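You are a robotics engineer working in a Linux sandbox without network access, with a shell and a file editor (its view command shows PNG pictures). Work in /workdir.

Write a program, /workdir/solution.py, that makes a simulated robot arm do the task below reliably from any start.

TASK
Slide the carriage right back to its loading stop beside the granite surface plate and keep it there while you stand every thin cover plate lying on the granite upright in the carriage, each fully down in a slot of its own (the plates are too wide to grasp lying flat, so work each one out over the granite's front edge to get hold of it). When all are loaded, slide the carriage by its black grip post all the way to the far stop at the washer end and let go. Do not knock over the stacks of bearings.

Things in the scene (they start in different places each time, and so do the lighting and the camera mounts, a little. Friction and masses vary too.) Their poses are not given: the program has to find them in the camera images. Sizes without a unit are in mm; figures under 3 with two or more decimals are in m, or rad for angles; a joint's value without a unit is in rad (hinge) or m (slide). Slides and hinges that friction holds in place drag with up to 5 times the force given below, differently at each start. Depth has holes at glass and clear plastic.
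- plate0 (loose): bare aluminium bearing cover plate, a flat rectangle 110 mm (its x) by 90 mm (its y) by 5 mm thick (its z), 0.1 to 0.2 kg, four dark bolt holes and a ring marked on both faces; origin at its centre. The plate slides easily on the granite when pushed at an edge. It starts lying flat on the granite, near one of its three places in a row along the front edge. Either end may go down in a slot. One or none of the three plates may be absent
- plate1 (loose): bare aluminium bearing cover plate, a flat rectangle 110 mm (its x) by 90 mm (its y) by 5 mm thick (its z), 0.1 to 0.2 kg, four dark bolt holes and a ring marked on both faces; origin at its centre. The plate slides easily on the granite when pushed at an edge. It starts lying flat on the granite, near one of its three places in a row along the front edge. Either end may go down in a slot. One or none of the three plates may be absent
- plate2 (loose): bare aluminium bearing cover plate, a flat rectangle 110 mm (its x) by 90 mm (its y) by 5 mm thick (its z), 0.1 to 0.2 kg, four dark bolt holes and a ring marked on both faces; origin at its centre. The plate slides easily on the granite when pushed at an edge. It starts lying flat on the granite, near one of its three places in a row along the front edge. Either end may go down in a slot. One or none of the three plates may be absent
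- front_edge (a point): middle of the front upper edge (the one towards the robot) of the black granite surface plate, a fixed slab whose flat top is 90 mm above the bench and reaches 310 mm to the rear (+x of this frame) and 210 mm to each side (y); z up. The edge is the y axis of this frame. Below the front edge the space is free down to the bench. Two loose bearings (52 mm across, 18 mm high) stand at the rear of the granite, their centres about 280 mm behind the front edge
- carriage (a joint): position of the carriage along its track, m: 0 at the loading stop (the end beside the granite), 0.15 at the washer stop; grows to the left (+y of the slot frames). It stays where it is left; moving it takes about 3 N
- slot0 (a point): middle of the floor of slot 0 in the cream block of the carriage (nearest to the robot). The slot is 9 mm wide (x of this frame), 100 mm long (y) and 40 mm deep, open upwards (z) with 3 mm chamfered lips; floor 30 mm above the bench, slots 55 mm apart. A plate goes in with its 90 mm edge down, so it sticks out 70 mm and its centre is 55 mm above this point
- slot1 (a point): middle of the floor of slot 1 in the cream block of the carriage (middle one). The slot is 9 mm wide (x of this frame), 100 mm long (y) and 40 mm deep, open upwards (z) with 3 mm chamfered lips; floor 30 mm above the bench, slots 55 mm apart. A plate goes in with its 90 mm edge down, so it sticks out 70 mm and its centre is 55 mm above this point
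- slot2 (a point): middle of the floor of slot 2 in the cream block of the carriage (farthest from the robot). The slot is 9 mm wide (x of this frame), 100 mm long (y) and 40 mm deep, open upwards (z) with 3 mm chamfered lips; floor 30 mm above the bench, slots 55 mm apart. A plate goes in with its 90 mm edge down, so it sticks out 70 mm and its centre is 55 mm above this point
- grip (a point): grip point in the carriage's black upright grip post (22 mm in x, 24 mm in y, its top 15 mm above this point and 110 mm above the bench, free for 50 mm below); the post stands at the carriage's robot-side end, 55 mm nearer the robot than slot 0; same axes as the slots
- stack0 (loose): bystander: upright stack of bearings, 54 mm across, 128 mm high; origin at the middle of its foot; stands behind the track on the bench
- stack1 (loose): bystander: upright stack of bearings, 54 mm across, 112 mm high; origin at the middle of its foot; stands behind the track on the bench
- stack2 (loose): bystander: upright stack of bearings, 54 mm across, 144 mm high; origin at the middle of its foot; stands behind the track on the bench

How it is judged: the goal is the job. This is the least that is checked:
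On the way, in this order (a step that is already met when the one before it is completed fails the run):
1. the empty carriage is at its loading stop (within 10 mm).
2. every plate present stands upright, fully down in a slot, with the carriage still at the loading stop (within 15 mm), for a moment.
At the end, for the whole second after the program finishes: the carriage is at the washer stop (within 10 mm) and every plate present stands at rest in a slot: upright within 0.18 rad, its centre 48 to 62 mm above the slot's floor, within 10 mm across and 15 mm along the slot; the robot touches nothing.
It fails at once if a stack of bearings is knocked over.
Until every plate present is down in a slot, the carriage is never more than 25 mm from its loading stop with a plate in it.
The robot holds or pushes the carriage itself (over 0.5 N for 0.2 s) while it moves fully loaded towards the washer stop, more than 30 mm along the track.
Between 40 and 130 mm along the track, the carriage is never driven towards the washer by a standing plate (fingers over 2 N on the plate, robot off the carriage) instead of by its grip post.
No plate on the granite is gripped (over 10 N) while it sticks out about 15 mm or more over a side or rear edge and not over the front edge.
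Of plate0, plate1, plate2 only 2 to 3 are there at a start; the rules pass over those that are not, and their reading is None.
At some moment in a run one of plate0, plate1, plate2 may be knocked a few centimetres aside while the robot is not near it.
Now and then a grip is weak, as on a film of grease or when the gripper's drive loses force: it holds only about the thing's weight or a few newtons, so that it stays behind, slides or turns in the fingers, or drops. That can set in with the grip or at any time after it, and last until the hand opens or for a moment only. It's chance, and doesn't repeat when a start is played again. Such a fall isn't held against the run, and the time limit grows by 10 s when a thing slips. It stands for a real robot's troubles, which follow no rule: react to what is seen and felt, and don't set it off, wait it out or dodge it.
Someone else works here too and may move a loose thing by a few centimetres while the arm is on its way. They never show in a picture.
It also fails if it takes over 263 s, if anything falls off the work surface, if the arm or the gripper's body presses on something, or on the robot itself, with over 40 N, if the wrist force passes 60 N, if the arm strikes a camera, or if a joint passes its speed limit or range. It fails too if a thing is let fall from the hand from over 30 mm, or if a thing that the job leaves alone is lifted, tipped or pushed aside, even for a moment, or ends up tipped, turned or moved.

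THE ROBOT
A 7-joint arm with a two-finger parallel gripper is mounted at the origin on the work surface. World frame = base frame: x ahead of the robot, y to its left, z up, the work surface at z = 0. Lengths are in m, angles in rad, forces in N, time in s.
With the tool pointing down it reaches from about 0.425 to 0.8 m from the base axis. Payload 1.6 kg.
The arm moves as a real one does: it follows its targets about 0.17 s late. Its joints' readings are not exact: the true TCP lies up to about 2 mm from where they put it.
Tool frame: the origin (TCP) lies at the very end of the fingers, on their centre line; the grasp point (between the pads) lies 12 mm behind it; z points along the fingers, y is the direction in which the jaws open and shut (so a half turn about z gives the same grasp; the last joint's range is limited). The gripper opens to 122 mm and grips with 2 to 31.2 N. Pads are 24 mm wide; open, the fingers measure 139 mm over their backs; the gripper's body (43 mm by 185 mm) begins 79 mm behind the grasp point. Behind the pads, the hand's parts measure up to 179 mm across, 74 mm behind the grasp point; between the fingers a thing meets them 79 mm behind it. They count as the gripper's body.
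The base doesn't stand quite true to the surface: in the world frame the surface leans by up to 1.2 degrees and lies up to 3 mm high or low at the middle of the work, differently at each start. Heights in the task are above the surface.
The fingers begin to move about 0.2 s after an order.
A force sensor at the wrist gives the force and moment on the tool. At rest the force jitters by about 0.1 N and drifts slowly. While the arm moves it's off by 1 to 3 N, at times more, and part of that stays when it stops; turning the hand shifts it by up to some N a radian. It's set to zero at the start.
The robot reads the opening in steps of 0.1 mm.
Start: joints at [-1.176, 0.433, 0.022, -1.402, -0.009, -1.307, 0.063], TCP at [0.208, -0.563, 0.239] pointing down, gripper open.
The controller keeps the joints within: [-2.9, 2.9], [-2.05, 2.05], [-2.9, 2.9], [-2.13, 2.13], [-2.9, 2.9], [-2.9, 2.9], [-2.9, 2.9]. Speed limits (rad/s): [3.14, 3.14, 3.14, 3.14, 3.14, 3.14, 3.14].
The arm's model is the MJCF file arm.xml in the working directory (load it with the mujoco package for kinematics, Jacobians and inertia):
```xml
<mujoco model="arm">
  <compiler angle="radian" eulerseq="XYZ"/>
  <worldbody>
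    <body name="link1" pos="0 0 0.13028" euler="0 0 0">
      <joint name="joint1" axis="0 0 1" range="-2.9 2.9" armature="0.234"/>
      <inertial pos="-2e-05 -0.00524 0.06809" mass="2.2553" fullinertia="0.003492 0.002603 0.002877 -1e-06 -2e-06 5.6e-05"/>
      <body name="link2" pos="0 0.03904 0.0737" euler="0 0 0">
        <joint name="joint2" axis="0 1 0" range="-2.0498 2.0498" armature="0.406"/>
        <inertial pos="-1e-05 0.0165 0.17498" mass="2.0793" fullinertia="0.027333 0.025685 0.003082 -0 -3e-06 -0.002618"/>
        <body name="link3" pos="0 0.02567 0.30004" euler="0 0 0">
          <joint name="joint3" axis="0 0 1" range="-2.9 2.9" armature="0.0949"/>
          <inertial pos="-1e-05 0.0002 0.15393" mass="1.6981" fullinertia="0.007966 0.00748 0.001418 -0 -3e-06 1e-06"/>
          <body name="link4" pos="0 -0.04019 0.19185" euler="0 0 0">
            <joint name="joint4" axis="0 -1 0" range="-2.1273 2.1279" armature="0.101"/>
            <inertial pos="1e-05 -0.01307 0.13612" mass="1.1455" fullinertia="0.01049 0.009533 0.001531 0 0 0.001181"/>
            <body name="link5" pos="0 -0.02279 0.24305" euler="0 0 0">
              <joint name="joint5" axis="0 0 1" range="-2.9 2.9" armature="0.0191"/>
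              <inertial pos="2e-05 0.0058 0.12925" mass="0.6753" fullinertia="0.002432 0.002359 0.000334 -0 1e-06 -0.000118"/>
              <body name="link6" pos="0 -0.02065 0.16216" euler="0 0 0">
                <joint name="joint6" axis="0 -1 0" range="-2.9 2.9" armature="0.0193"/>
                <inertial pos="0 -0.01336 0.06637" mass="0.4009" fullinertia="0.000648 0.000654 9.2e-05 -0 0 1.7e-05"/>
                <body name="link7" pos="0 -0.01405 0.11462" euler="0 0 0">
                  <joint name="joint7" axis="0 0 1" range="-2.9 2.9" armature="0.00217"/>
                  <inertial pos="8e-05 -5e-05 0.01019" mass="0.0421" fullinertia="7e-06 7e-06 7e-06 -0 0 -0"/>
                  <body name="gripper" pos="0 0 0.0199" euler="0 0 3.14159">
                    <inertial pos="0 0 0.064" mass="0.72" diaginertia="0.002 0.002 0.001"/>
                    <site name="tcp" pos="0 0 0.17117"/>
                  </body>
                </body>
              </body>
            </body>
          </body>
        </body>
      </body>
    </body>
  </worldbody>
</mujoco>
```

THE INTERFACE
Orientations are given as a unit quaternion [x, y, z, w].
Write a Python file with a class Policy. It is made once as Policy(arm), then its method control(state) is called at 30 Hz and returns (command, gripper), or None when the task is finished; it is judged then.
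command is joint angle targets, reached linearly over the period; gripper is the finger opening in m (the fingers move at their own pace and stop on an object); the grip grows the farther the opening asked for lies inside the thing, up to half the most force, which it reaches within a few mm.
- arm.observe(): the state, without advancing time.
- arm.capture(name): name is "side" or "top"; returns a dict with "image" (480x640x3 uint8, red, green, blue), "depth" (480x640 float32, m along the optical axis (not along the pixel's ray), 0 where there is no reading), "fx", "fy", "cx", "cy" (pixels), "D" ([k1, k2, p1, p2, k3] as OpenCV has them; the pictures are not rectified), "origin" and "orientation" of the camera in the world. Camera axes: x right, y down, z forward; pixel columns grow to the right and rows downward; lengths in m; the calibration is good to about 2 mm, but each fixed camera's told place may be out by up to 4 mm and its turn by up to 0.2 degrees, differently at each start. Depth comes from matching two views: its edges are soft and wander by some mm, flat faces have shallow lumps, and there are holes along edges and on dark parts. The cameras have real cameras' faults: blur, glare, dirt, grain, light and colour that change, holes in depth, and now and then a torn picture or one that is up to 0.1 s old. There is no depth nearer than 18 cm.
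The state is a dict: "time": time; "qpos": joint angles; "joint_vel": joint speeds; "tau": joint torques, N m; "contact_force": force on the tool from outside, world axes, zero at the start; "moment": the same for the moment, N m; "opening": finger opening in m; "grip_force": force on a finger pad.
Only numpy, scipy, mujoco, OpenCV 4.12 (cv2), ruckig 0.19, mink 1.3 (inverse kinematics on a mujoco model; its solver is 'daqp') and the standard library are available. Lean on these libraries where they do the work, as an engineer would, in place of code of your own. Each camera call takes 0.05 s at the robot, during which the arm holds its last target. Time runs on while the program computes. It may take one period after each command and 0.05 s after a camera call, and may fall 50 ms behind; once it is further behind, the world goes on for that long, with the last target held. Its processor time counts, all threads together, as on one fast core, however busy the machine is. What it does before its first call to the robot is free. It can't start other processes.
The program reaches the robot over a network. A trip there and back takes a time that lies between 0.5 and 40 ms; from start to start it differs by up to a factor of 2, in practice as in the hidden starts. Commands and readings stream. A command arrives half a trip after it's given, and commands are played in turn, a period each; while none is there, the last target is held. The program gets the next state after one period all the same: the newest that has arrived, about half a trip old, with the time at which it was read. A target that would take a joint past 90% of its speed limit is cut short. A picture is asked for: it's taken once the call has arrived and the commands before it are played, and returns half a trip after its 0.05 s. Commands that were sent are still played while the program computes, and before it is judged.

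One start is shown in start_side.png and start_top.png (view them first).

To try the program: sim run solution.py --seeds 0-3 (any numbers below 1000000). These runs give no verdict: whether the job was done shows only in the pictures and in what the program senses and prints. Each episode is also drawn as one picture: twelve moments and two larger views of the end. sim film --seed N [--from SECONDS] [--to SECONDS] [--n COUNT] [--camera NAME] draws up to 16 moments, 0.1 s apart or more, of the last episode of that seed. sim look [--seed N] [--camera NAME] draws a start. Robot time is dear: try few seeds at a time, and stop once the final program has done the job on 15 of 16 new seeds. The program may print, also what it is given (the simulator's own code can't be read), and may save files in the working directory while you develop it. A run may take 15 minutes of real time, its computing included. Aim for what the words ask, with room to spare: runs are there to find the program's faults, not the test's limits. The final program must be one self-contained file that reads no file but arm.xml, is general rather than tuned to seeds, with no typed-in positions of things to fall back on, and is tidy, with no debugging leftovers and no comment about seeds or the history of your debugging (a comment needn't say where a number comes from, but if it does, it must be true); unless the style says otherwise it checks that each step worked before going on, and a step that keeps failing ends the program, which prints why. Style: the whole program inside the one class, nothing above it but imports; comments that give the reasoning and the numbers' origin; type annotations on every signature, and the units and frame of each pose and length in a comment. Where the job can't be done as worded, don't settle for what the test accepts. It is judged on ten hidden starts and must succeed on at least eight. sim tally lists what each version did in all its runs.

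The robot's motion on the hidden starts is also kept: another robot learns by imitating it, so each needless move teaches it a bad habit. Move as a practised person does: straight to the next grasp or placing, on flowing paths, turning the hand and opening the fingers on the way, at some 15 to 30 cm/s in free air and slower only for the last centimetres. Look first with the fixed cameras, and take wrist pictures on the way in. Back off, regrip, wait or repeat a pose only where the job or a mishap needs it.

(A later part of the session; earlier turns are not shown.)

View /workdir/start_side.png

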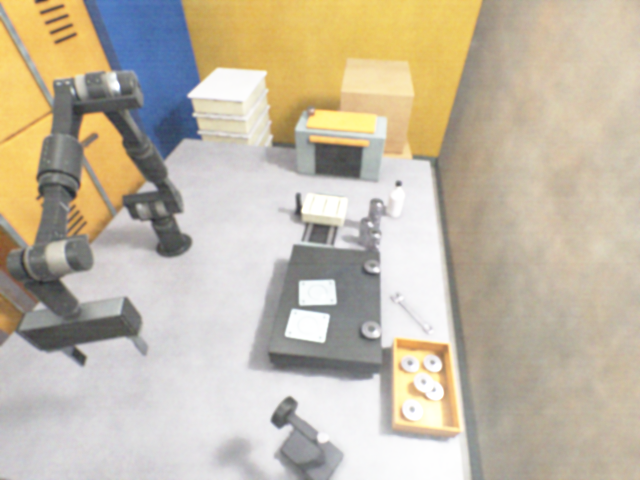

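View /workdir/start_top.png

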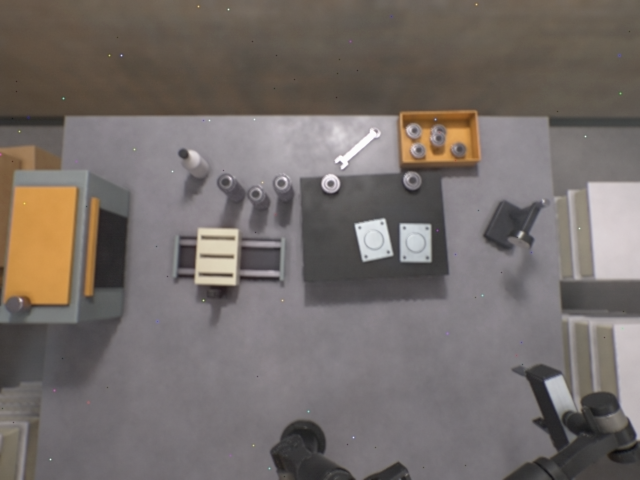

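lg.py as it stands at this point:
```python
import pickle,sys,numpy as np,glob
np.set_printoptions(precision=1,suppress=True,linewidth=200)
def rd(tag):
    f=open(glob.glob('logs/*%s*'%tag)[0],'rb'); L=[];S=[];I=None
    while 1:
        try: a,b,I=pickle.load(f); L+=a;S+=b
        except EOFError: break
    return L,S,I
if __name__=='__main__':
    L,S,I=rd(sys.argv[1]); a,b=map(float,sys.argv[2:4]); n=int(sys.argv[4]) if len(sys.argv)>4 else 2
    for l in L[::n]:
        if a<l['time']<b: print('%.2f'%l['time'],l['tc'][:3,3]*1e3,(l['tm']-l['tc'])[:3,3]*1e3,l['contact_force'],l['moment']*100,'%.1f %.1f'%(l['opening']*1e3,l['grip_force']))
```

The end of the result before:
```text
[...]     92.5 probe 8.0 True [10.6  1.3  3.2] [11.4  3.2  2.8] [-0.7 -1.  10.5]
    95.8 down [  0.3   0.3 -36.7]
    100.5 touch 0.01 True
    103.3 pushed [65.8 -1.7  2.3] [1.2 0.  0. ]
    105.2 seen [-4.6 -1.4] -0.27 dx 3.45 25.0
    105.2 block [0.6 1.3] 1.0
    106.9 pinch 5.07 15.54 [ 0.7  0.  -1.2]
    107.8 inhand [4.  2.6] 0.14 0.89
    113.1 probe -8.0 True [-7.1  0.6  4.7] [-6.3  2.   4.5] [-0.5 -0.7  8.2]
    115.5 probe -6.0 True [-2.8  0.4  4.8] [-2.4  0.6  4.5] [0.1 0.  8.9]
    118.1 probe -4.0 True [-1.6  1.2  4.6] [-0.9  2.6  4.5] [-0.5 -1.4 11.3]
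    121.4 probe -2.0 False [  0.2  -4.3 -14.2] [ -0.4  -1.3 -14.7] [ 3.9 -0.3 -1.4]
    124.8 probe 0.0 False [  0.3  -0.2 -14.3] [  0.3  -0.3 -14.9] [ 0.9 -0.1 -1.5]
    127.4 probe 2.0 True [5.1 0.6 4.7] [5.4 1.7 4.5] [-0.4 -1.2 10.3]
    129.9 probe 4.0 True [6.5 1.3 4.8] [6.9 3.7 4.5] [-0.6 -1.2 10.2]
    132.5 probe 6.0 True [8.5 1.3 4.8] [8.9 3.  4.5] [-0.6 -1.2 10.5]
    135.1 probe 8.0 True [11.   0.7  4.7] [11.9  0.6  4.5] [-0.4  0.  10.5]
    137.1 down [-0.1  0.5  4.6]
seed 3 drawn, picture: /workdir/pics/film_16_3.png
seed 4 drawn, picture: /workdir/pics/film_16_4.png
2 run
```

```bash
cd /workdir; cat > lg2.py <<'E'
from lg import *
from scipy.spatial.transform import Rotation as R
L,S,I=rd(sys.argv[1]); a,b=map(float,sys.argv[2:4])
for l in L:
    if a<l['time']<b:
        rv=R.from_matrix(l['tm'][:3,:3]@l['tc'][:3,:3].T).as_rotvec()
        print('%.2f'%l['time'],l['tc'][:3,3]*1e3,l['tm'][:3,3]*1e3,'rot',rv*1e3,l['contact_force'],l['moment']*100,'%.1f %.1f'%(l['opening']*1e3,l['grip_force']))
E
python lg2.py 17851_9685 35.2 36.2; echo; python lg2.py 17851_9685 41.6 42.4;echo;  python lg2.py 17676_7422 21.9 22.6
```

```text
35.22 [509.  152.  154.1] [509.9 152.  162. ] rot [-0.8 -7.2  0.4] [ 0.2  0.1 -2. ] [-69.3   3.4   1.5] 4.9 15.6
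35.25 [509.  152.  153.5] [510.2 151.9 162. ] rot [-0.9 -8.6  0.4] [ 0.3 -0.  -1.6] [-67.9   3.1   0.7] 4.9 15.6
35.28 [509.  152.  152.8] [510.6 151.9 161.6] rot [-0.9 -9.5  0.1] [ 0.3  0.2 -1.7] [-65.7   2.    0.4] 4.9 15.6
35.32 [509.  152.  152.1] [510.8 151.8 160.9] rot [-1.1 -9.8  0. ] [ 0.4 -0.1 -2.5] [-68.2   3.4  -0.8] 4.9 15.6
35.35 [509.  152.  151.5] [510.9 151.7 160. ] rot [-1.4 -9.5  0.1] [-0.3 -0.1 -2.9] [-70.1   3.3   2.1] 4.9 15.6
35.38 [509.  152.  150.8] [511.1 151.6 159.1] rot [-1.4 -9.5 -0.2] [-0.2  0.1 -1.9] [-69.9   3.    0.7] 4.9 15.6
35.42 [509.  152.  150.1] [511.2 151.6 158.2] rot [-1.2 -8.9 -0.4] [-0.3  0.2 -2. ] [-68.5  -0.6   0.7] 4.9 15.6
35.45 [509.  152.  149.5] [510.9 151.6 157.1] rot [-1.1 -7.8 -0.4] [-0.1 -0.  -1.3] [-69.3   1.6   0.2] 4.9 15.6
35.48 [509.  152.  148.8] [510.6 151.6 155.9] rot [-1.1 -6.6 -0.2] [-0.2  0.3 -1.5] [-70.4   4.3   0.3] 4.9 15.6
35.52 [509.  152.  148.1] [510.3 151.6 154.8] rot [-0.9 -5.5 -0.2] [ 0.1  0.  -1.8] [-70.6   1.8   0.8] 4.9 15.6
35.55 [508.9 152.  147.5] [510.2 151.7 153.7] rot [-0.8 -5.4  0.1] [-0.   0.1 -1.8] [-69.8  -0.3   0.3] 4.9 15.6
35.58 [508.9 152.  146.8] [510.2 151.7 152.8] rot [-0.7 -5.1 -0.1] [ 0.7  0.6 -1.8] [-70.1  -3.9  -2.6] 4.9 15.6
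35.62 [508.9 152.  146.1] [510.2 151.7 151.9] rot [-0.5 -5.  -0.1] [ 1.1  0.4 -1.9] [-67.   -6.9  -3.5] 4.9 15.6
35.65 [508.9 152.  145.5] [510.2 151.7 151. ] rot [-0.5 -5.  -0. ] [ 0.7  0.1 -1.6] [-69.6 -10.2  -5.4] 4.9 15.6
35.68 [508.9 152.  144.8] [510.2 151.6 150.2] rot [-0.4 -4.8 -0.2] [ 1.7  0.7 -2.2] [-68.3  -9.9  -7.4] 4.9 15.6
35.72 [508.9 152.  144.1] [510.2 151.5 149.4] rot [-0.4 -4.7 -0.4] [ 1.1  0.2 -2.1] [-68.2 -15.2  -8.2] 4.9 15.6
35.75 [508.9 152.  143.5] [510.2 151.4 148.6] rot [-0.3 -4.5 -0.7] [ 1.1  0.5 -1.7] [-68.8 -16.   -9.8] 4.9 15.6
35.78 [508.9 152.  142.8] [510.2 151.2 147.9] rot [-0.2 -4.3 -1.1] [ 1.8  0.5 -1.7] [-68.4 -17.1  -9.7] 4.9 15.6
35.82 [508.9 152.  142.3] [510.3 150.9 147.1] rot [-0.2 -4.1 -1.6] [ 1.9  0.1 -2. ] [-67.4 -19.1 -11.2] 4.9 15.6
35.85 [508.9 152.  141.7] [510.3 150.6 146.4] rot [-0.1 -3.8 -2.3] [ 1.4 -0.1 -1.7] [-66.6 -19.4 -11.5] 4.9 15.6
35.88 [508.9 152.  141.3] [510.3 150.2 145.7] rot [-0.1 -3.5 -3.1] [ 1.6 -0.4 -1.6] [-67.1 -20.5 -11.5] 4.9 15.6
35.92 [508.8 152.  140.9] [510.4 149.8 144.9] rot [-0.  -3.2 -4. ] [ 1.9 -0.2 -2.1] [-65.6 -22.  -11.7] 4.9 15.6
35.95 [508.8 152.  140.6] [510.4 149.3 144.1] rot [-0.6 -2.8 -4.9] [ 1.9 -1.  -1.7] [-68.4 -22.9 -13.9] 4.9 15.6
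35.98 [508.8 152.  140.4] [510.3 149.1 143.4] rot [-1.3 -3.1 -4.9] [ 1.8 -0.9 -1.8] [-72.7 -26.  -14.3] 4.9 15.6
36.02 [508.8 152.  140.3] [510.4 149.1 142.9] rot [-1.  -2.9 -5.3] [ 2.  -0.8 -1.4] [-66.6 -25.7 -15.3] 4.9 15.6
36.05 [508.8 152.  140.2] [510.4 149.1 142.3] rot [-1.1 -2.9 -5.2] [ 2.  -0.  -1.9] [-71.7 -27.1 -16.3] 4.9 15.6
36.08 [508.8 152.  140.1] [510.3 149.2 141.9] rot [-0.9 -3.1 -4.9] [ 2.   0.2 -1.7] [-68.  -30.2 -18.9] 4.9 15.6
36.12 [508.8 152.  140.1] [510.3 149.2 141.5] rot [-0.9 -2.9 -5.1] [ 1.9  0.6 -1.9] [-69.6 -31.5 -19.3] 4.9 15.6
36.15 [508.8 152.  140.1] [510.3 149.2 141.2] rot [-0.9 -2.9 -5. ] [ 2.3  0.2 -1.8] [-70.9 -32.5 -19.5] 4.9 15.6
36.18 [508.8 152.  140.1] [510.3 149.2 140.9] rot [-0.9 -2.9 -5. ] [ 2.3  0.2 -1.7] [-69.5 -33.2 -21.3] 4.9 15.6

41.62 [512.8 151.7 161.3] [512.5 153.2 163.3] rot [ 0.4 -2.1  3. ] [ 0.2  0.1 -2.2] [-71.2   2.7   1.4] 4.9 15.6
41.65 [512.8 151.7 161. ] [512.5 153.2 163.3] rot [ 0.3 -2.1  3. ] [ 0.2  0.1 -2.1] [-70.9   2.2  -0.8] 4.9 15.6
41.68 [512.9 151.7 160.5] [512.5 153.2 163.3] rot [ 0.3 -2.   3. ] [ 0.1  0.1 -2. ] [-70.5   2.7   1.5] 4.9 15.6
41.72 [512.9 151.7 160. ] [512.5 153.2 163.3] rot [ 0.3 -2.1  3. ] [ 0.2  0.1 -2.2] [-69.7   2.4   0.4] 4.9 15.6
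41.75 [512.9 151.7 159.4] [512.5 153.2 163.3] rot [ 0.3 -2.   2.9] [-0.1  0.3 -1.9] [-69.9   2.5   1.7] 4.9 15.6
41.78 [512.9 151.7 158.8] [512.5 153.  163.3] rot [ 0.1 -2.   2.6] [ 0.1  0.1 -2.1] [-69.5   2.5   0.9] 4.9 15.6
41.82 [512.9 151.7 158.1] [512.5 152.9 163.2] rot [-0.1 -2.   2.3] [ 0.3  0.4 -2.3] [-69.3   2.2  -0.3] 4.9 15.6
41.85 [512.9 151.7 157.5] [512.6 152.7 163.2] rot [-0.3 -2.9  2.7] [ 0.2  0.2 -2. ] [-70.3   2.3  -0.8] 4.9 15.6
41.88 [512.9 151.7 156.8] [512.6 152.6 163. ] rot [-0.2 -3.4  3. ] [-0.1  0.1 -1.3] [-66.5   4.   -0.5] 4.9 15.6
41.92 [512.9 151.7 156.1] [512.8 152.5 162.5] rot [-0.9 -4.   3.1] [ 0.1  0.  -1.4] [-69.    1.7  -0.1] 4.9 15.6
41.95 [512.9 151.7 155.5] [512.9 152.4 161.7] rot [-1.3 -4.   3.1] [ 0.2  0.3 -1.6] [-70.1   2.4   1. ] 4.9 15.6
41.98 [512.9 151.7 154.8] [513.1 152.3 161.1] rot [-1.2 -4.   2.8] [-0.1  0.9 -1.3] [-68.2   3.    1.7] 4.9 15.6
42.02 [512.9 151.7 154.1] [513.6 152.1 160.4] rot [-1.3 -4.4  2.2] [-0.2  0.3 -1.5] [-70.4   1.1   2.1] 4.9 15.6
42.05 [512.9 151.7 153.5] [513.9 151.9 159.8] rot [-1.1 -4.7  1.7] [ 0.   0.2 -1.8] [-69.    0.3   1.1] 4.9 15.6
42.08 [512.9 151.7 152.8] [514.1 151.8 159.1] rot [-1.1 -4.7  1.5] [ 0.   0.  -2.3] [-68.9   2.5   1.5] 4.9 15.6
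42.12 [512.9 151.7 152.1] [514.3 151.7 158.3] rot [-1.1 -4.8  1.3] [ 0.1 -0.4 -1.8] [-68.6   4.4   1. ] 4.9 15.6
42.15 [512.9 151.7 151.5] [514.6 151.6 157.6] rot [-1. -5.  1.] [ 0.1 -0.2 -2.1] [-68.4   2.4  -0.1] 4.9 15.6
42.18 [512.9 151.7 150.8] [514.9 151.8 157.4] rot [ 0.8 -4.9  0.4] [ 0.1 -0.3 -0.7] [-47.7   2.7   2. ] 4.9 15.6
42.22 [512.9 151.7 150.8] [515.1 151.9 157.3] rot [ 2.5 -5.1 -0.2] [ 0.  -0.4  1. ] [-25.    0.6   2.7] 4.9 15.6
42.25 [512.9 151.7 150.8] [515.2 151.9 157.2] rot [ 4.1 -4.7 -1.2] [ 0.2 -0.6  2.5] [-2.6  2.8  3.9] 4.9 15.6
42.28 [512.9 151.7 150.8] [515.4 151.8 157.1] rot [ 5.8 -2.5 -3.7] [-0.2 -1.6  4.6] [26.2  1.2  4.6] 4.9 15.6
42.32 [512.9 151.7 150.8] [515.6 151.8 157. ] rot [ 7.3  0.8 -7. ] [ 0.3 -0.9  5.6] [44.6 -4.9  0.5] 4.9 15.6
42.35 [512.9 151.7 150.8] [515.5 152.  157. ] rot [ 8.5 -0.4 -5.9] [-0.  -1.   5.9] [45.1 -6.3 -0.6] 4.9 15.6
42.38 [512.9 151.7 150.8] [515.3 152.5 157. ] rot [10.2 -4.9 -2.2] [-0.8 -0.4  5.8] [42.7 -7.9 -3.2] 4.9 15.6

21.93 [500.5 154.6 153.1] [500.5 154.6 159.6] rot [-0.1  0.1 -0.1] [-0.1  0.2 -1.3] [-65.4   6.6  -0.7] 4.9 15.6
21.96 [500.5 154.6 152. ] [500.5 154.6 158.7] rot [-0.1  0.1 -0.1] [-0.3  0.2 -1.5] [-67.    6.6  -1. ] 4.9 15.6
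21.99 [500.5 154.6 150.8] [500.5 154.6 157.7] rot [-0.1  0.1 -0.1] [-0.1  0.2 -2.2] [-64.9   5.1  -0.8] 4.9 15.6
22.02 [500.5 154.6 149.6] [500.5 154.6 156.7] rot [-0.1  0.1 -0.1] [-0.1 -0.2 -2. ] [-66.    6.5  -0.7] 4.9 15.6
22.06 [500.5 154.7 148.3] [500.5 154.7 155.7] rot [-0.1  0.1 -0. ] [ 0.4  0.1 -2. ] [-65.7   5.9   0.1] 4.9 15.6
22.09 [500.5 154.7 147. ] [500.5 154.7 154.7] rot [-0.1  0.1 -0. ] [ 0.2 -0.4 -2. ] [-64.6   6.7  -1.5] 4.9 15.6
22.12 [500.5 154.7 145.5] [500.5 154.7 153.6] rot [-0.1  0.   0. ] [ 0.3 -1.  -1.9] [-64.9   6.3   0.3] 4.9 15.6
22.16 [500.5 154.7 144. ] [500.5 154.7 152.5] rot [-0.2  0.   0.1] [ 0.1 -0.5 -2.3] [-66.6   3.9  -0.7] 4.9 15.6
22.19 [500.5 154.7 142.4] [500.5 155.  151.9] rot [ 1.6 -0.   0.2] [-0.4 -0.9  1.4] [-44.5   5.4  -0.2] 4.9 15.6
22.23 [500.6 154.7 140.8] [500.9 155.3 152. ] rot [ 4.3  1.1 -1.7] [-0.5 -0.9  3.5] [-18.5  11.    4.1] 4.9 15.6
22.26 [500.6 154.7 140.8] [501.3 155.6 151.9] rot [ 6.3  0.1 -2. ] [-1.2  0.1  5.6] [ 9.4 13.8  9.7] 4.9 15.6
22.29 [500.6 154.7 140.9] [501.2 156.2 151.8] rot [ 9.5 -2.3  1.1] [-0.7 -1.2  7.5] [23.1 -0.9  1.6] 4.9 15.6
22.32 [500.6 154.7 141.1] [501.2 156.5 151.8] rot [13.5 -2.9  1.6] [-1.7 -1.1  9. ] [46.1  6.9 13.8] 4.9 15.6
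22.36 [500.5 154.7 141.6] [502.3 156.9 151.8] rot [18.9 -0.5 -5.4] [-2.8  0.2  8.9] [54.2 17.1 20.2] 4.9 15.6
22.39 [500.5 154.7 142.3] [503.  157.1 151.8] rot [22.9  0.2 -7.9] [-1.8 -0.1 10.4] [95.4 20.3 20.1] 4.9 15.6
22.43 [500.5 154.7 143.3] [503.  157.1 151.8] rot [24.8 -0.1 -8.5] [-1.8 -0.1 11.9] [114.1  16.2  22.9] 4.9 15.6
22.46 [500.5 154.7 144.4] [503.1 157.1 151.8] rot [25.4  0.  -8.7] [-2.3 -0.9 13.1] [120.7  21.2  26.8] 4.9 15.6
22.49 [500.5 154.7 145.7] [503.1 157.1 151.8] rot [25.9 -0.  -8.8] [-2.2 -1.  13.3] [125.2  22.5  28.4] 4.9 15.6
22.52 [500.5 154.7 147.1] [503.1 157.1 151.8] rot [26.  -0.2 -8.8] [-1.8 -0.9 13.2] [123.   20.6  27. ] 4.9 15.6
22.56 [500.5 154.7 148.4] [503.2 157.1 151.8] rot [25.8 -0.1 -8.8] [-1.9 -1.1 12.9] [121.5  22.9  27.3] 4.9 15.6
22.59 [500.4 154.6 149.5] [503.1 157.1 151.8] rot [26.  -0.2 -8.7] [-2.  -1.  13.2] [123.8  20.7  27.9] 4.9 15.6
```

```bash
cd /workdir; cat > lg3.py <<'E'
from lg import *
for tag,t in (('17851_9684',100.2),('17851_9684',57.1),('17851_9685',57.9),('17851_9685',15.6)):
    L,S,I=rd(tag); print(tag)
    for l in L[::3]:
        if t-.7<l['time']<t+3: print('%.2f'%l['time'],'%.1f %.1f | %.1f %.1f'%(l['tc'][0,3]*1e3,l['tm'][0,3]*1e3,l['tc'][2,3]*1e3-90,l['tm'][2,3]*1e3-90),l['contact_force'],'%.1f'%l['grip_force'])
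E
python lg3.py | pr -2 -t -w 130
```

```text
17851_9684							 59.16 571.7 569.8 | 2.5 0.2 [ 0.3  0.3 -0.5] 0.3
99.53 685.4 680.7 | 5.9 22.8 [-0.9 -0.5 -0.4] 0.0		 59.26 571.7 569.9 | 2.5 0.7 [ 0.2  0.1 -0.2] 0.1
99.62 685.4 681.1 | 2.6 13.8 [-1.1 -1.3 -0.4] 0.0		 59.36 571.7 570.1 | 2.5 1.3 [-0.2 -0.4 -0.3] 0.0
99.72 685.4 684.7 | 0.6 7.9 [ 0.1  0.2 -1. ] 0.0		 59.46 571.7 570.3 | 2.5 1.6 [-0.5 -0.3 -0.3] 0.0
99.83 685.4 688.7 | -1.4 5.3 [0.3 2.6 0.1] 0.0			 59.56 571.8 570.5 | 3.3 1.8 [-0.4 -0.1 -0.2] 0.0
99.92 685.4 688.3 | -3.4 3.8 [-0.1 -0.8	 0. ] 0.0		 59.66 572.4 570.5 | 9.1 1.9 [-0.  -0.1	 0. ] 0.0
100.03 685.4 687.3 | -5.4 1.5 [-1.  -0.	 -0.1] 0.0		 59.76 572.2 570.1 | 21.6 2.6 [-0.5 -0.1 -0.7] 0.0
100.12 685.3 686.5 | -6.9 -0.2 [-0.2 -0.   2.4] 1.3		 59.86 567.9 569.5 | 34.9 7.3 [-0.9  0.2 -1.3] 0.0
100.22 685.3 686.5 | -6.3 -0.0 [-0.4 -0.3  6.4] 3.3		 59.96 558.9 570.5 | 42.8 18.7 [-0.2  2.2 -1.3] 0.0
100.33 685.4 686.5 | -4.4 -0.1 [-0.5 -0.2  7.8] 3.9		 60.06 547.8 567.8 | 46.3 31.2 [-0.4  0.5  0.7] 0.0
100.42 685.4 686.5 | -1.2 -0.1 [-0.6 -0.3  8. ] 4.0		 17851_9685
100.53 685.3 686.4 | 1.5 -0.1 [-0.2 -0.5  8. ] 3.9		 57.27 688.4 682.2 | 7.7 26.2 [-0.2 -2.7  0.9] 0.0
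100.62 685.3 686.5 | 2.5 -0.1 [-0.3 -0.2  7.7] 3.9		 57.38 688.3 685.5 | 3.6 16.6 [ 0.4 -1.	 -1. ] 0.0
100.72 685.3 686.2 | 2.5 -0.1 [ 0.5 -0.8  6.4] 3.3		 57.48 688.3 687.9 | 1.3 10.4 [ 0.7 -0.6  0.1] 0.0
100.83 685.0 686.2 | 2.5 -0.0 [ 1.1 -1.1  5.2] 2.6		 57.58 688.3 690.2 | -0.7 7.5 [ 0.6  0.4 -0.2] 0.0
100.92 683.4 686.2 | 2.5 -0.0 [ 1.2 -1.3  4.9] 2.5		 57.67 688.3 690.0 | -2.7 4.5 [ 0.8 -0.3 -0.2] 0.0
101.03 679.9 686.1 | 2.5 -0.0 [ 1.2 -1.4  5.1] 2.5		 57.77 688.3 689.2 | -4.7 1.4 [ 1.4 -0.4  0.4] 0.0
101.12 674.3 686.2 | 2.5 -0.1 [ 1.3 -1.	  7. ] 3.6		 57.88 688.3 689.2 | -6.4 0.0 [ 1.  -0.4  2. ] 0.9
101.22 666.7 686.0 | 2.5 0.0 [ 3.8 -2.1	 6.5] 3.2		 57.98 688.3 689.1 | -6.1 -0.0 [ 1.3 -0.3  6.8] 3.4
101.33 657.5 682.8 | 2.6 0.1 [ 5.5 -2.6	 5.5] 2.5		 58.08 688.3 689.1 | -4.2 -0.1 [ 0.9 -0.   8.6] 4.2
101.42 647.5 676.8 | 2.6 -0.0 [ 5.3 -1.2  4.5] 3.9		 58.17 688.3 689.1 | -1.0 -0.1 [0.7 0.	8.8] 4.3
101.53 637.5 669.1 | 2.6 -0.0 [ 6.8 -0.5  6.9] 3.9		 58.27 688.3 689.1 | 1.6 -0.1 [ 1.3 -0.2  8.5] 4.2
101.62 627.5 660.1 | 2.6 -0.0 [ 4.7 -0.6  5.5] 3.3		 58.38 688.3 689.1 | 2.5 -0.1 [ 1.4 -0.4  8.2] 4.1
101.72 617.5 650.4 | 2.6 -0.1 [ 5.9 -0.8  6.1] 3.2		 58.48 688.3 689.1 | 2.5 -0.0 [ 2.1 -0.7  6.8] 3.3
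101.83 607.5 640.5 | 2.6 -0.1 [ 5.2 -0.4  6.2] 3.2		 58.58 687.9 688.9 | 2.5 -0.0 [ 2.7 -0.8  5.8] 2.8
101.92 597.5 630.6 | 2.6 -0.1 [5.8 0.2 5.9] 3.2			 58.67 686.4 688.8 | 2.5 -0.0 [ 2.6 -0.7  5.3] 2.6
102.03 587.8 620.6 | 2.5 -0.1 [ 6.7 -0.	  3.8] 3.1		 58.77 682.9 688.8 | 2.5 -0.0 [ 2.5 -0.6  5.6] 2.7
102.12 580.0 610.5 | 2.5 -0.1 [ 5.5 -0.1  3.9] 3.1		 58.88 677.3 688.8 | 2.5 -0.1 [ 2.6 -0.5  7.3] 3.6
102.22 575.7 600.7 | 2.5 -0.1 [5.4 0.8 6.2] 3.0			 58.98 669.7 688.6 | 2.6 0.0 [ 5.6 -1.8	 6.1] 3.0
102.33 574.4 592.7 | 2.5 -0.1 [4.4 0.4 4.9] 2.9			 59.08 660.5 684.3 | 2.6 -0.0 [ 4.2 -1.7  6.6] 3.8
102.42 574.3 587.6 | 2.5 -0.1 [4.9 0.3 5.2] 2.9			 59.17 650.6 678.1 | 2.6 -0.0 [ 6.1 -0.8  5.6] 2.9
102.53 574.3 585.4 | 2.5 -0.1 [5.2 0.7 5.4] 3.0			 59.27 640.6 670.2 | 2.6 -0.0 [ 5.2 -1.3  5.5] 3.3
102.62 574.3 584.9 | 2.5 -0.0 [ 5.4 -0.1  5. ] 3.0		 59.38 630.6 661.1 | 2.6 -0.0 [ 5.2 -1.1  4.1] 3.0
102.72 574.3 584.8 | 2.5 -0.0 [ 5.5 -0.1  4.9] 3.0		 59.48 620.6 651.7 | 2.6 -0.0 [ 5.1 -1.	  5.3] 3.0
102.83 574.3 584.8 | 2.5 -0.0 [5.5 0.  5.1] 3.0			 59.58 610.6 642.3 | 2.6 -0.0 [ 6.3 -1.	  5.3] 2.9
102.92 574.3 584.8 | 2.5 -0.0 [ 5.7 -0.1  5.1] 3.0		 59.67 600.8 632.4 | 2.6 -0.0 [ 7.4 -0.1  4.8] 2.8
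103.03 574.5 584.9 | 4.5 -0.0 [ 5.8 -0.	  5.1] 3.0		 59.77 592.2 622.4 | 2.6 -0.1 [6.  0.4 4.2] 2.7
103.12 575.1 584.6 | 12.7 -0.0 [ 5.3 -0.4  5.2] 3.0		 59.88 586.7 612.5 | 2.5 -0.1 [ 5.6 -1.6  4.2] 2.6
17851_9684							 59.98 584.6 602.2 | 2.5 -0.1 [ 5.  -0.3  5.6] 3.2
56.46 651.1 648.3 | 9.7 39.3 [-1.   0.2 -0.3] 0.0		 60.08 584.3 592.7 | 2.5 0.1 [ 4.8 -0.4	 1.1] 0.0
56.56 651.0 651.4 | 4.6 24.6 [-1.5  1.6 -0.1] 0.0		 60.17 584.3 587.4 | 2.5 0.1 [2.7 0.5 1.1] 1.0
56.66 651.0 649.9 | 1.9 13.6 [-1.5  0.2	 0.5] 0.0		 60.27 584.3 584.8 | 2.5 0.1 [2.9 1.2 1.2] 0.7
56.76 651.0 649.8 | -0.1 7.1 [ 0.4 -1.	-0.7] 0.0		 60.38 584.3 583.7 | 2.5 0.1 [2.3 1.3 0.7] 0.7
56.86 651.0 650.7 | -2.1 3.5 [ 0.1 -0.1 -0.7] 0.0		 60.48 584.3 582.6 | 2.5 0.1 [0.6 0.5 1.1] 0.6
56.96 651.0 651.6 | -4.1 1.0 [-0.4  0.4 -0.2] 0.0		 60.58 584.3 582.5 | 2.5 0.4 [ 1.   0.1 -0.2] 0.3
57.06 651.0 651.6 | -5.2 0.0 [-0.3  1.	 2.9] 1.4		 60.67 584.4 582.5 | 3.3 0.8 [1.3 0.2 0.3] 0.2
57.16 651.0 651.7 | -4.5 -0.1 [-1.1  1.7  8. ] 4.2		 60.77 585.0 582.5 | 9.1 1.1 [ 1.3  0.2 -0.3] 0.1
57.26 651.0 651.7 | -2.3 -0.1 [-1.8  1.8  9.2] 4.6		 60.88 584.7 582.4 | 21.7 2.0 [ 2.5 -0.2 -0.6] 0.4
57.36 651.0 651.7 | 0.5 -0.1 [-1.9  1.5	 9. ] 4.6		 17851_9685
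57.46 651.0 651.7 | 2.2 -0.1 [-0.8  1.1	 8.5] 4.3		 14.91 708.6 705.4 | 8.9 23.0 [ 1.6 -1.4 -1.5] 0.0
57.56 651.0 651.6 | 2.5 -0.1 [-0.1  1.	 7.8] 4.0		 15.01 708.6 708.4 | 6.5 15.6 [ 1.4  0.4 -0.6] 0.0
57.66 650.9 651.6 | 2.5 -0.1 [-0.   0.5	 7.8] 4.0		 15.11 708.6 710.5 | 4.5 12.5 [ 0.7 -0.3 -0.4] 0.0
57.76 649.8 651.6 | 2.5 -0.1 [0.  0.6 8. ] 4.0			 15.21 708.6 711.1 | 2.5 9.9 [ 1.6  0.2 -0.1] 0.0
57.86 647.0 651.6 | 2.5 -0.1 [0.  0.6 7.8] 4.0			 15.31 708.7 710.4 | 0.5 6.7 [ 1.6 -0.2 -0.4] 0.0
57.96 642.1 651.6 | 2.5 -0.1 [-0.1  0.5	 7.7] 3.9		 15.41 708.7 709.7 | -1.5 4.1 [ 0.9 -0.4  0.2] 0.0
58.06 635.1 651.2 | 2.5 -0.0 [ 1.5 -0.	 6.2] 3.4		 15.51 708.6 709.3 | -3.5 1.6 [ 0.8 -0.2 -0.2] 0.0
58.16 626.3 649.6 | 2.6 0.1 [ 4.2 -0.	5.2] 2.4		 15.61 708.6 709.4 | -5.6 0.0 [1.  0.3 3.6] 1.9
58.26 616.6 643.1 | 2.6 0.1 [ 4.8 -0.6	2.9] 1.7		 15.71 708.6 709.4 | -4.9 -0.1 [ 1.  -0.1  7. ] 3.4
58.36 606.6 635.4 | 2.6 0.0 [ 4.2 -1.7	6.3] 3.5		 15.81 708.6 709.4 | -2.6 -0.1 [0.3 0.3 8.5] 4.1
58.46 596.6 625.6 | 2.6 0.1 [6.2 0.3 2.2] 1.9			 15.91 708.6 709.4 | 0.3 -0.1 [0.3 0.3 8.4] 4.1
58.56 586.8 615.2 | 2.6 0.0 [ 5.3 -1.6	6.2] 3.4		 16.01 708.5 709.4 | 2.1 -0.1 [1.2 0.  8. ] 3.9
58.66 578.6 605.0 | 2.5 0.1 [ 3.2 -0.7	4.6] 2.7		 16.11 708.5 709.4 | 2.5 -0.1 [1.2 0.1 7.9] 3.9
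58.76 573.6 593.0 | 2.5 0.1 [ 4.3  1.2 -0.4] 1.0		 16.21 708.5 709.4 | 2.5 -0.1 [ 1.5 -0.	  7. ] 3.5
58.86 571.9 581.5 | 2.5 -0.0 [1.4 0.4 8. ] 6.4			 16.31 707.8 709.4 | 2.5 -0.1 [ 2.2 -0.2  6. ] 3.0
58.96 571.7 574.8 | 2.5 0.1 [ 1.6  0.4 -0.2] 0.8		 16.41 705.7 709.4 | 2.5 -0.1 [ 2.3 -0.1  6. ] 3.0
59.06 571.7 571.1 | 2.5 0.1 [ 1.4  0.1 -0.3] 0.5		 16.51 701.5 709.4 | 2.5 -0.0 [ 2.2 -0.2  6. ] 3.0
16.61 695.2 709.3 | 2.6 -0.1 [ 3.7 -0.9	 7.2] 3.6		 17.61 599.5 626.9 | 2.6 -0.1 [ 6.3 -0.8  4.6] 2.6
16.71 687.0 708.6 | 2.6 -0.0 [ 7.2 -1.1	 5.9] 3.0		 17.71 594.6 616.9 | 2.5 -0.1 [6.8 0.2 4.1] 2.5
16.81 677.4 702.3 | 2.6 -0.0 [ 4.4 -0.5	 6.8] 2.5		 17.81 593.0 605.7 | 2.5 -0.1 [4.3 0.1 5.6] 2.5
16.91 667.4 695.8 | 2.6 -0.0 [ 6.8 -1.	 7. ] 3.4		 17.91 592.8 597.5 | 2.5 -0.0 [4.7 2.5 0.1] 0.7
17.01 657.4 686.8 | 2.6 -0.0 [ 7.8 -0.8	 5.3] 3.1		 18.01 592.8 593.3 | 2.5 0.0 [3.  0.5 1.2] 0.5
17.11 647.4 677.0 | 2.6 -0.0 [ 6.2 -0.8	 4.5] 3.0		 18.11 592.8 591.6 | 2.5 0.1 [2.9 0.5 0.5] 0.4
17.21 637.4 667.1 | 2.6 -0.0 [ 6.5 -0.2	 6.2] 2.9		 18.21 592.8 590.8 | 2.5 0.1 [1.3 0.1 0.1] 0.4
17.31 627.4 657.0 | 2.6 -0.0 [5.7 0.  5.6] 2.9			 18.31 592.8 590.8 | 2.5 0.5 [ 1.  -0.4 -0.6] 0.1
17.41 617.4 647.0 | 2.6 -0.1 [ 6.1 -1.4	 4.9] 2.8		 18.41 592.8 590.9 | 2.5 0.9 [ 0.7 -0.6	 0.3] 0.0
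17.51 607.6 636.9 | 2.6 -0.1 [6.1 0.3 4.9] 2.7			 18.51 592.9 591.1 | 3.3 1.3 [ 1.2 -0.3	 0. ] 0.0
```

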